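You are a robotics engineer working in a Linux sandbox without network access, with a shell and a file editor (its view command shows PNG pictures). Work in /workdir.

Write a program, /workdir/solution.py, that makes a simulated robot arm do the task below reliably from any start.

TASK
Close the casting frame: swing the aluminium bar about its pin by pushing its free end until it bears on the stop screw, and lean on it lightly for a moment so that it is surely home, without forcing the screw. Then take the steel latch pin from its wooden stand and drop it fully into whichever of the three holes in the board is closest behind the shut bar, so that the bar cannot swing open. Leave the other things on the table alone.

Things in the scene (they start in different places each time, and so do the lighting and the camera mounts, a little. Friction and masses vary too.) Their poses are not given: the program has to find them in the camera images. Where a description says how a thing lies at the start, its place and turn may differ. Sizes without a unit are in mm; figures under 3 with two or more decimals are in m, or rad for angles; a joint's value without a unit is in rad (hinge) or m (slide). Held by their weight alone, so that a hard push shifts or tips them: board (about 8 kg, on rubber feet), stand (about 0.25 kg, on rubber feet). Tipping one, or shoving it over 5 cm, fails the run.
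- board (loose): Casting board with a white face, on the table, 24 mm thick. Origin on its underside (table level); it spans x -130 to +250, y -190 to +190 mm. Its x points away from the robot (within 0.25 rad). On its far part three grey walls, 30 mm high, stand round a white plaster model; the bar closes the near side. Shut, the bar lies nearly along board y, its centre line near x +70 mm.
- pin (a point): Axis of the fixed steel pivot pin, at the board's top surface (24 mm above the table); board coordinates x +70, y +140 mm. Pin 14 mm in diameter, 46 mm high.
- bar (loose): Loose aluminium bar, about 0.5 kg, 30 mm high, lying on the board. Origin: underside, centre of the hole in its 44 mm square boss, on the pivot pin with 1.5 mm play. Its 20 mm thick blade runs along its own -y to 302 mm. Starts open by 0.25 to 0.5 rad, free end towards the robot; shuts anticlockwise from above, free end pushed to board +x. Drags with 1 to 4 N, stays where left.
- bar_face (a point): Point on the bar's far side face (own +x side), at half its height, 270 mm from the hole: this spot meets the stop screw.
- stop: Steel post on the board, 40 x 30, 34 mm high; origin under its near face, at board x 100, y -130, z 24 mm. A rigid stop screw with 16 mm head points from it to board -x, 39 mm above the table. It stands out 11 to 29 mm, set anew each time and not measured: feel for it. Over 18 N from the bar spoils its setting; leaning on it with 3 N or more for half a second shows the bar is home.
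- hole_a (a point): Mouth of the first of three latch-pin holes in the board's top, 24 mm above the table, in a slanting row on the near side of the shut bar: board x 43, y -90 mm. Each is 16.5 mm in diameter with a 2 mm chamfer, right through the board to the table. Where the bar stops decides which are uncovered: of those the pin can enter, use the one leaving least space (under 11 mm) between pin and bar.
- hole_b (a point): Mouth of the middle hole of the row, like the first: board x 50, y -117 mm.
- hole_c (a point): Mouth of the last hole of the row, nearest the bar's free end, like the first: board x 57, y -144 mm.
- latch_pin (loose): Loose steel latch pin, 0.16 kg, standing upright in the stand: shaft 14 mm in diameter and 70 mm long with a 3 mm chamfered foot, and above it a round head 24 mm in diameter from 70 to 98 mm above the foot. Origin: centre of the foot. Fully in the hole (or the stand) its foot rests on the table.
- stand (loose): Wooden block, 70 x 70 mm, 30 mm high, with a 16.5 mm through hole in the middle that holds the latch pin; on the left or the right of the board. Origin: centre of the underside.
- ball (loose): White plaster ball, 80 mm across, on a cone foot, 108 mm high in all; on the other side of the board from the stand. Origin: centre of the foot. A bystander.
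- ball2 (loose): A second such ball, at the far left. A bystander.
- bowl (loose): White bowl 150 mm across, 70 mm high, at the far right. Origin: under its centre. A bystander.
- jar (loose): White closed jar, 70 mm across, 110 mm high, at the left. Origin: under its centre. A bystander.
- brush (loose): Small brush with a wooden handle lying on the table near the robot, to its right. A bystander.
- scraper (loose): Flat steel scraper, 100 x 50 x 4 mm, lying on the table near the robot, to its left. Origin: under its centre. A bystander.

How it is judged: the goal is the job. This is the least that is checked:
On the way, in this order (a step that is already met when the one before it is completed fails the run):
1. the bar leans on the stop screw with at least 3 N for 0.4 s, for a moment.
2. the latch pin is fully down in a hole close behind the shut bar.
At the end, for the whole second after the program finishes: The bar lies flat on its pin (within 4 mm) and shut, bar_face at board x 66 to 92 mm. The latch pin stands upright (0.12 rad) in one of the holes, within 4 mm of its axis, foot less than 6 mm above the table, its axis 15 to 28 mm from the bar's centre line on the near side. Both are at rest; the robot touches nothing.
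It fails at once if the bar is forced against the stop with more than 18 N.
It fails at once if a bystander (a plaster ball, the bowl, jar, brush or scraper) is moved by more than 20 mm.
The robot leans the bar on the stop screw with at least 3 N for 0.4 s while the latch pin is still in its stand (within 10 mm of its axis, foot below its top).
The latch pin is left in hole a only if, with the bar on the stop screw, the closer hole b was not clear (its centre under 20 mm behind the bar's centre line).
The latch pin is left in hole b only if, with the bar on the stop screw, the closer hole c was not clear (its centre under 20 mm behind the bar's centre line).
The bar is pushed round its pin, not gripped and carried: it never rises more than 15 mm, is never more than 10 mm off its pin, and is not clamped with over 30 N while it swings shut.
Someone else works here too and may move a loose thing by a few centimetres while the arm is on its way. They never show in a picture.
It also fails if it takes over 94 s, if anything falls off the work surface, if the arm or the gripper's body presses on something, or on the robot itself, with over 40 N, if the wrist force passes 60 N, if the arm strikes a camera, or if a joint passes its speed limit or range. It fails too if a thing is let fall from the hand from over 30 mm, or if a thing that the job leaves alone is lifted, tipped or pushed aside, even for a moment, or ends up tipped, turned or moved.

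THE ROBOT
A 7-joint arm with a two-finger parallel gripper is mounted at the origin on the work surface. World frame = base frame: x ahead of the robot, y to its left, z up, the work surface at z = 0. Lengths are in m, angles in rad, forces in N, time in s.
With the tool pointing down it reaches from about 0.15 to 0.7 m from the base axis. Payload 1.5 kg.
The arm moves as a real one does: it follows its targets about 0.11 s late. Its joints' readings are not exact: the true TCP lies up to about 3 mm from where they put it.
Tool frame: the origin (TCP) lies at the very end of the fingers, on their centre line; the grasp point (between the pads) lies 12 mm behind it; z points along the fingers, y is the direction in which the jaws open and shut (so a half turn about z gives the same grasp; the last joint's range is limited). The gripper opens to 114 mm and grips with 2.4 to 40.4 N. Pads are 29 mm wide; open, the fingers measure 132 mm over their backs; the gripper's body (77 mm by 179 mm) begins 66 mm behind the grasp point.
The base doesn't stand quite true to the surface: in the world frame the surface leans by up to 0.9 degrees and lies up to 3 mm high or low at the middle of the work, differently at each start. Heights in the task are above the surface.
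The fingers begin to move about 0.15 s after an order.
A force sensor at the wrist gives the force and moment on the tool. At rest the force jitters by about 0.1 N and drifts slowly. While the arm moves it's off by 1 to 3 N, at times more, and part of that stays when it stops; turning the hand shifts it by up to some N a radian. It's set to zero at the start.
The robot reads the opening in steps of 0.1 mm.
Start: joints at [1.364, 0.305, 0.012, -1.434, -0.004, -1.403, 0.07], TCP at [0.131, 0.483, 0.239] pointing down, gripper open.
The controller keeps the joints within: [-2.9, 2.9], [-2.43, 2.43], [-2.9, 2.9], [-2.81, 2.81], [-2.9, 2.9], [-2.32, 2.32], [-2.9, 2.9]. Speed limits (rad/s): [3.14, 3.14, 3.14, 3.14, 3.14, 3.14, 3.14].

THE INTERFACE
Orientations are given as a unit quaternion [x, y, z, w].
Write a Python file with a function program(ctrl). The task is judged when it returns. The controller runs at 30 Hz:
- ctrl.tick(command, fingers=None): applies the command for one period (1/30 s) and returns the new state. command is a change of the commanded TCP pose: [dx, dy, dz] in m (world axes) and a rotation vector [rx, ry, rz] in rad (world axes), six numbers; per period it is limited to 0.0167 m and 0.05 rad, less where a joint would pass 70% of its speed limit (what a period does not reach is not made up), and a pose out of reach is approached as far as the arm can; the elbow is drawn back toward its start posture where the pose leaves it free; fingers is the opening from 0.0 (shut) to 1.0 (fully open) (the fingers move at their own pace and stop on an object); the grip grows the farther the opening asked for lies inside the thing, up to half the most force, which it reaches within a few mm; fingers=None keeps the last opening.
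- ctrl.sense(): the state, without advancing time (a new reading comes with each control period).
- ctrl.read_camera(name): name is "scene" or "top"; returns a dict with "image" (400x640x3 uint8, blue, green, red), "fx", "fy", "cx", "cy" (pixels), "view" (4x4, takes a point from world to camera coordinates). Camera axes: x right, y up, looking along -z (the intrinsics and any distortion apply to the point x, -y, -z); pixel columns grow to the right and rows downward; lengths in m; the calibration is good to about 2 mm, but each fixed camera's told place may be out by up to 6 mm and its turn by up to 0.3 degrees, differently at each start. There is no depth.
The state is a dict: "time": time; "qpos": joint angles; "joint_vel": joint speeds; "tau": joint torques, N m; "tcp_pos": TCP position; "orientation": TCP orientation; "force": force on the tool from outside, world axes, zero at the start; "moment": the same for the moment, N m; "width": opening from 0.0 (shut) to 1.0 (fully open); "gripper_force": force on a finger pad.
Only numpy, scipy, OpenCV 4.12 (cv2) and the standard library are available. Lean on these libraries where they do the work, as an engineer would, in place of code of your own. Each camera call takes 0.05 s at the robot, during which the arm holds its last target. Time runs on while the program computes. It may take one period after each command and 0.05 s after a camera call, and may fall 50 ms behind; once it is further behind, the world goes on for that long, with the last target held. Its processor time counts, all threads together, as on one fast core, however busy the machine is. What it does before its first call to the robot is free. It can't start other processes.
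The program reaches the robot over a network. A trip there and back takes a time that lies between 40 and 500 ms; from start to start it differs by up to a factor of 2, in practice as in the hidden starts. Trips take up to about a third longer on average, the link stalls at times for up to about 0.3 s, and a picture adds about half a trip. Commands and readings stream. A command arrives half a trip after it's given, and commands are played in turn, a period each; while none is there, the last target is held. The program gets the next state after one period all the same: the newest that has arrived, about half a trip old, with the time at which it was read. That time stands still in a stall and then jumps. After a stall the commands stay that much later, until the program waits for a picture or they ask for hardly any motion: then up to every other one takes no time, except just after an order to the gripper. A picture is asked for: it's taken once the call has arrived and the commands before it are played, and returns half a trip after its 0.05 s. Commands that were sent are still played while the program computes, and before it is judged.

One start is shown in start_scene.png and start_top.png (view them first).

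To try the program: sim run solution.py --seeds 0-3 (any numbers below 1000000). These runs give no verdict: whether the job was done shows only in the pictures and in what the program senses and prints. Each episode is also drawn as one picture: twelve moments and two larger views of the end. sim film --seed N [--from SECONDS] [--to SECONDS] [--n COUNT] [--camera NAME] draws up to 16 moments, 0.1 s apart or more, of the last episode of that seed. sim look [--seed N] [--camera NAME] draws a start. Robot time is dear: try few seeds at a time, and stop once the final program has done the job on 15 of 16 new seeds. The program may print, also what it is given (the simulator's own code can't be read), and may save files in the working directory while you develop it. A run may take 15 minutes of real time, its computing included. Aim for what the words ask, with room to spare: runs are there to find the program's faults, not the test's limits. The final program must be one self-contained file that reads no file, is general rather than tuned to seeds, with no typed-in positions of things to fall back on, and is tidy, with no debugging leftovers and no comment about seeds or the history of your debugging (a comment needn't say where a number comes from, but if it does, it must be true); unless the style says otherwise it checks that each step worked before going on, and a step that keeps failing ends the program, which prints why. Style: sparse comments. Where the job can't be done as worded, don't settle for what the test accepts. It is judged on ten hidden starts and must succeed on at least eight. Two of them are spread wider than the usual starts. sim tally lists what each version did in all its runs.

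View /workdir/start_scene.png

View /workdir/start_top.png

```bash
cd /workdir; ls -la; sim --help; sim run --help; sim look --help; nproc; python3 -V
```

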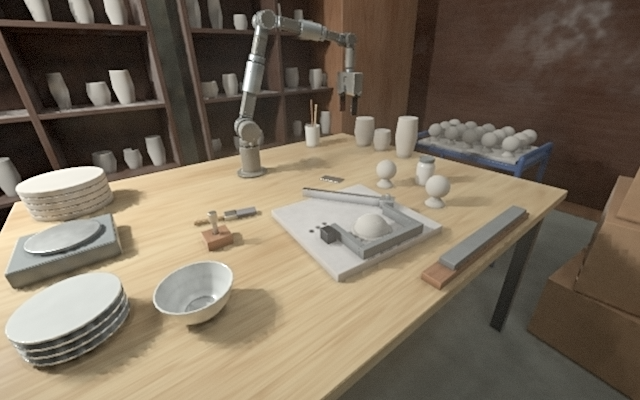

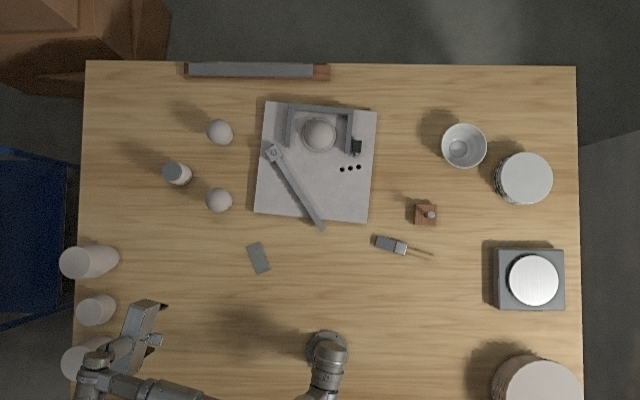

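```text
total 704
drwxr-xr-x  3 agent agent   4096 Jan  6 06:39 .
drwxr-xr-x 23 root  root    4096 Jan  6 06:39 ..
drwxr-xr-x  2 agent agent   4096 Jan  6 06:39 pics
-rw-r--r--  1 agent agent 355899 Jan  1  1970 start_scene.png
-rw-r--r--  1 agent agent 350494 Jan  1  1970 start_top.png
usage: sim [-h] {run,look,film,tally} ...

positional arguments:
  {run,look,film,tally}

options:
  -h, --help            show this help message and exit
usage: sim run [-h] [--seeds SEEDS] [--film] program

positional arguments:
  program

options:
  -h, --help     show this help message and exit
  --seeds SEEDS
  --film
usage: sim look [-h] [--seed SEED] [--camera CAMERA]

options:
  -h, --help       show this help message and exit
  --seed SEED
  --camera CAMERA
4
Python 3.13.15
```

```bash
cd /workdir; for s in 0 1 2 3 4 5; do sim look --seed $s --camera top; done; sim look --seed 0; ls pics; sim tally; python3 -c "import cv2,scipy,numpy;print(cv2.__version__,scipy.__version__,numpy.__version__)"; python3 -c "import matplotlib"
```

```text
picture: /workdir/pics/look_1.png
picture: /workdir/pics/look_2.png
picture: /workdir/pics/look_3.png
picture: /workdir/pics/look_4.png
picture: /workdir/pics/look_5.png
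picture: /workdir/pics/look_6.png
picture: /workdir/pics/look_7.png
look_1.png
look_2.png
look_3.png
look_4.png
look_5.png
look_6.png
look_7.png
no runs yet
4.12.0 1.16.1 2.3.5
Traceback (most recent call last):
  File "<string>", line 1, in <module>
    import matplotlib
ModuleNotFoundError: No module named 'matplotlib'
```

```bash
cd /workdir; python3 -c "
import cv2,numpy as np
im=[cv2.imread(f'pics/look_{i}.png') for i in range(1,7)]
print(im[0].shape)
cv2.imwrite('m.png',np.vstack([np.hstack(im[i:i+2]) for i in (0,2,4)]))
a=cv2.imread('start_top.png')[80:270,230:460]
cv2.imwrite('z.png',cv2.resize(a,None,fx=5,fy=5,interpolation=cv2.INTER_CUBIC))
"
```

View /workdir/m.png

View /workdir/z.png

```text
(400, 640, 3)
```

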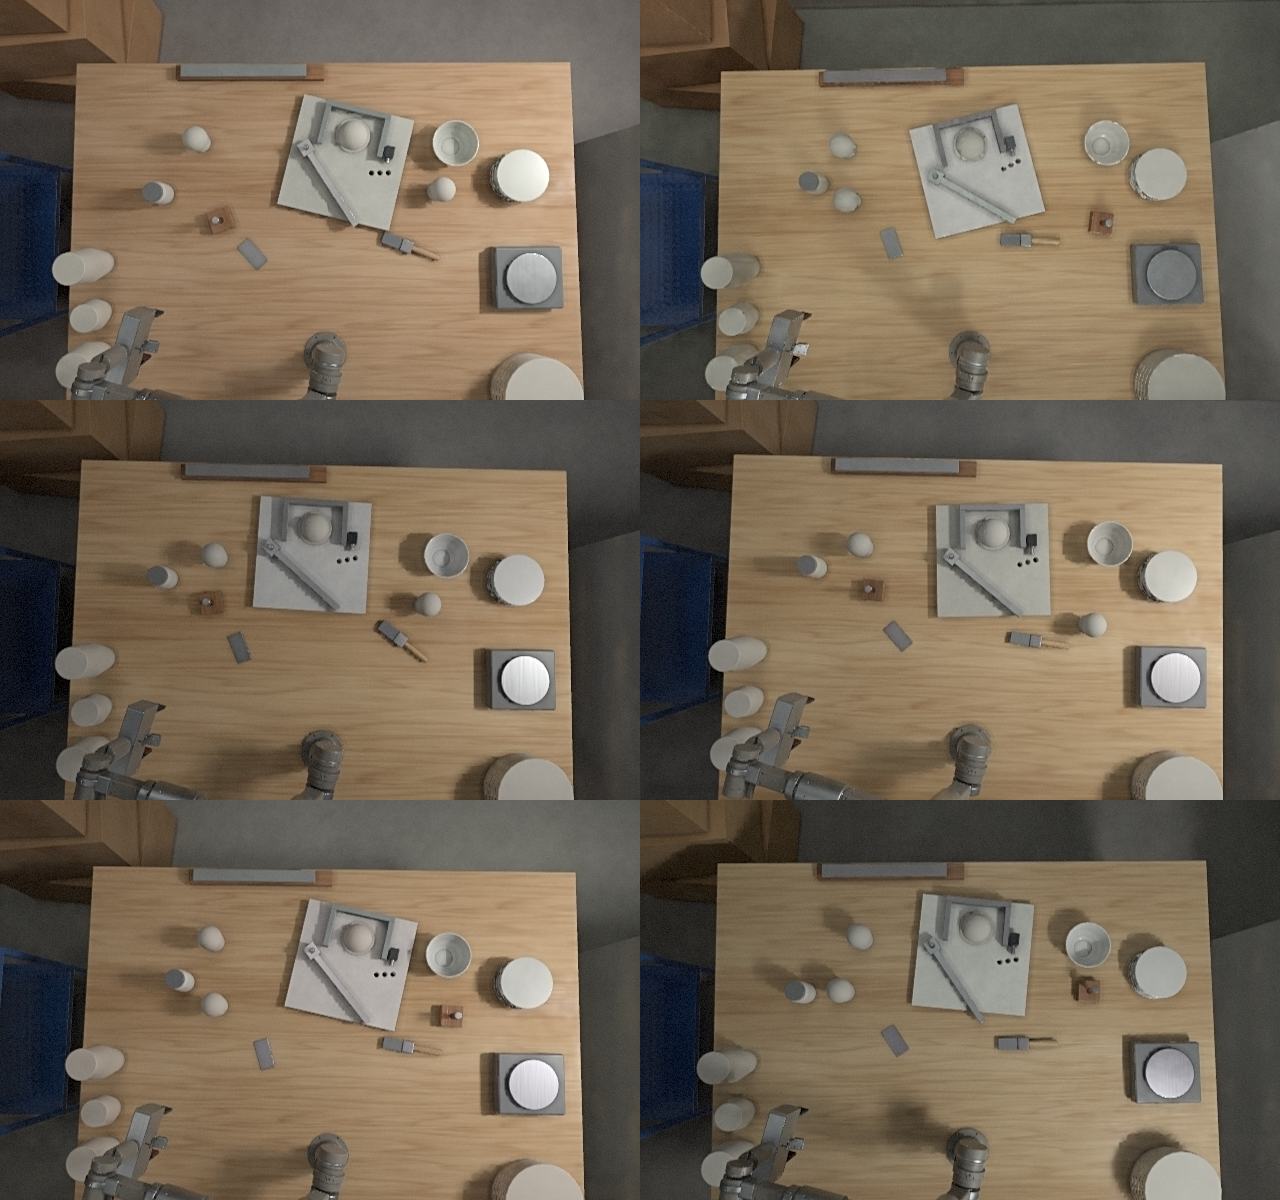

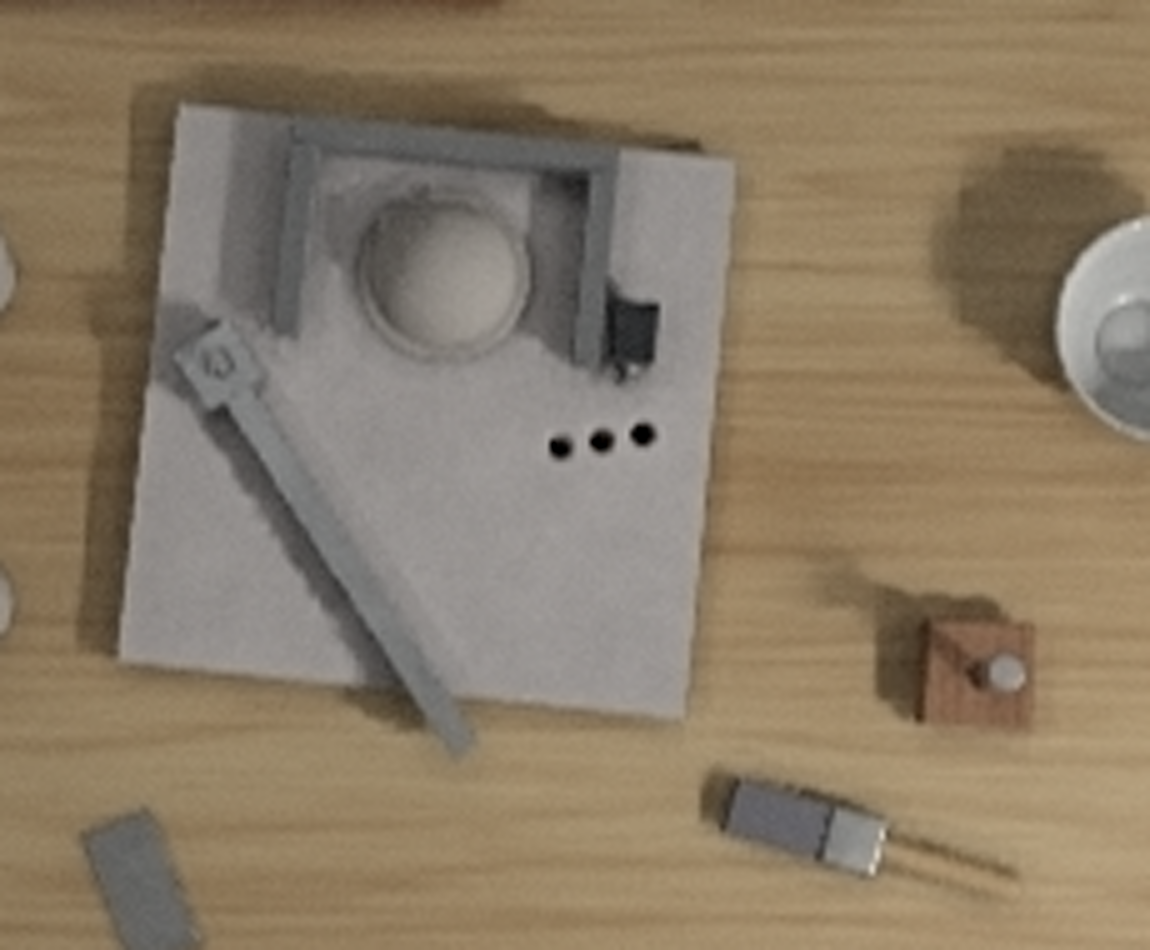

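```bash
cd /workdir; mkdir -p d; cat > grab.py <<'E'
import pickle,time,os,numpy as np
def program(ctrl):
    out={}
    t=[ctrl.sense()['time']]
    for n in ('top','scene','top'):
        out.setdefault(n,[]).append(ctrl.read_camera(n)); t.append(ctrl.sense()['time'])
    s=ctrl.tick([0]*6)
    out['s']=s
    k=len([f for f in os.listdir('/workdir/d') if f.startswith('g')])
    pickle.dump(out,open('/workdir/d/g%d_%d.pk'%(k,time.time()*1000%100000),'wb'))
    print(k,np.round(t,3))
    if k==0:
        print(s)
        for n in ('top','scene'): print({a:b for a,b in out[n][0].items() if a!='image'})
E
time sim run grab.py --seeds 0-11; ls d
```

```text
seed 0: ran (1.86 s)
  peaks (forces smoothed over 0.04 s; joint_speed as a share of its limit): {'wrist_N': 0.08, 'joint_speed': 0.0}
  printed:
    3 [0.    0.125 0.267 0.458]
seed 1: ran (1.72 s)
  peaks (forces smoothed over 0.04 s; joint_speed as a share of its limit): {'wrist_N': 0.31, 'joint_speed': 0.01}
  printed:
    2 [0.    0.092 0.217 0.333]
seed 2: ran (1.97 s)
  peaks (forces smoothed over 0.04 s; joint_speed as a share of its limit): {'wrist_N': 0.61, 'joint_speed': 0.01}
  printed:
    0 [0.    0.233 0.392 0.567]
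    {'time': 0.6, 'qpos': array([ 1.36270508e+00,  3.09485428e-01,  1.46391158e-02, -1.43876374e+00,
            1.01526996e-03, -1.40208301e+00,  6.60709703e-02]), 'joint_vel': array([-3.67760552e-05,  1.97366757e-03, -1.34255462e-04, -7.14476732e-04,
            2.70743873e-04,  3.45569635e-03, -5.57705460e-04]), 'tau': array([ -0.09565811, -15.44894742,  -0.59211283,   8.20581431,
            -0.35914151,  -0.24650809,  -0.05205429]), 'tcp_pos': array([0.12841404, 0.48173354, 0.23419531]), 'orientation': array([ 0.79290879,  0.60931868, -0.00507217,  0.00082624]), 'force': array([-0.07638246, -0.34537354, -0.44141827]), 'moment': array([-3.19940435e-03,  2.40963346e-02,  6.04604174e-05]), 'gripper_force': 0.0, 'width': 1.000376400560224}
    {'fx': 434.3082760810749, 'fy': 434.3082760810749, 'cx': 319.3943583410014, 'cy': 196.0071163409741, 'view': array([[ 0.01457983, -0.99983804,  0.01055071,  0.01013227],
           [ 0.99750882,  0.01527259,  0.06886874, -0.52529927],
           [-0.06901872,  0.00952033,  0.99756994, -1.45586951],
           [ 0.        ,  0.        ,  0.        ,  1.        ]])}
    {'fx': 282.58178540656536, 'fy': 282.58178540656536, 'cx': 320.01339096891087, 'cy': 193.9964308300058, 'view': array([[ 0.61042376,  0.79198933, -0.01165082, -0.33010376],
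           [-0.36792318,  0.29654056,  0.88130371,  0.14763286],
           [ 0.70143807, -0.53368212,  0.47240664, -1.31235875],
           [ 0.        ,  0.        ,  0.        ,  1.        ]])}
seed 3: ran (1.71 s)
  peaks (forces smoothed over 0.04 s; joint_speed as a share of its limit): {'wrist_N': 0.37, 'joint_speed': 0.01}
  printed:
    1 [0.    0.092 0.225 0.325]
seed 4: ran (1.77 s)
  peaks (forces smoothed over 0.04 s; joint_speed as a share of its limit): {'wrist_N': 0.22, 'joint_speed': 0.0}
  printed:
    4 [0.    0.1   0.242 0.375]
seed 5: ran (1.97 s)
  peaks (forces smoothed over 0.04 s; joint_speed as a share of its limit): {'wrist_N': 0.05, 'joint_speed': 0.0}
  printed:
    5 [0.    0.1   0.458 0.583]
seed 6: ran (1.75 s)
  peaks (forces smoothed over 0.04 s; joint_speed as a share of its limit): {'wrist_N': 0.46, 'joint_speed': 0.01}
  printed:
    7 [0.    0.092 0.267 0.367]
seed 7: ran (1.77 s)
  peaks (forces smoothed over 0.04 s; joint_speed as a share of its limit): {'wrist_N': 0.35, 'joint_speed': 0.01}
  printed:
    6 [0.    0.108 0.242 0.375]
seed 8: ran (1.82 s)
  peaks (forces smoothed over 0.04 s; joint_speed as a share of its limit): {'wrist_N': 0.73, 'joint_speed': 0.01}
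  printed:
    9 [0.    0.133 0.275 0.417]
seed 9: ran (1.73 s)
  peaks (forces smoothed over 0.04 s; joint_speed as a share of its limit): {'wrist_N': 0.2, 'joint_speed': 0.0}
  printed:
    8 [0.    0.1   0.225 0.35 ]
seed 10: ran (1.82 s)
  peaks (forces smoothed over 0.04 s; joint_speed as a share of its limit): {'wrist_N': 0.37, 'joint_speed': 0.01}
  printed:
    10 [0.    0.117 0.267 0.425]
seed 11: ran (1.88 s)
  peaks (forces smoothed over 0.04 s; joint_speed as a share of its limit): {'wrist_N': 0.28, 'joint_speed': 0.01}
  printed:
    11 [0.    0.125 0.3   0.458]
seed 0 drawn, picture: /workdir/pics/film_12_0.png
seed 1 drawn, picture: /workdir/pics/film_12_1.png
seed 2 drawn, picture: /workdir/pics/film_12_2.png
seed 3 drawn, picture: /workdir/pics/film_12_3.png
seed 4 drawn, picture: /workdir/pics/film_12_4.png
seed 5 drawn, picture: /workdir/pics/film_12_5.png
seed 6 drawn, picture: /workdir/pics/film_12_6.png
seed 7 drawn, picture: /workdir/pics/film_12_7.png
seed 8 drawn, picture: /workdir/pics/film_12_8.png
seed 9 drawn, picture: /workdir/pics/film_12_9.png
seed 10 drawn, picture: /workdir/pics/film_12_10.png
seed 11 drawn, picture: /workdir/pics/film_12_11.png
12 run
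g0_72318.pk
g10_87776.pk
g11_88418.pk
g1_72370.pk
g2_72694.pk
g3_72714.pk
g4_78037.pk
g5_78698.pk
g6_79971.pk
g7_80003.pk
g8_86100.pk
g9_86134.pk

real	0m31.425s
user	0m0.055s
sys	0m0.009s
```

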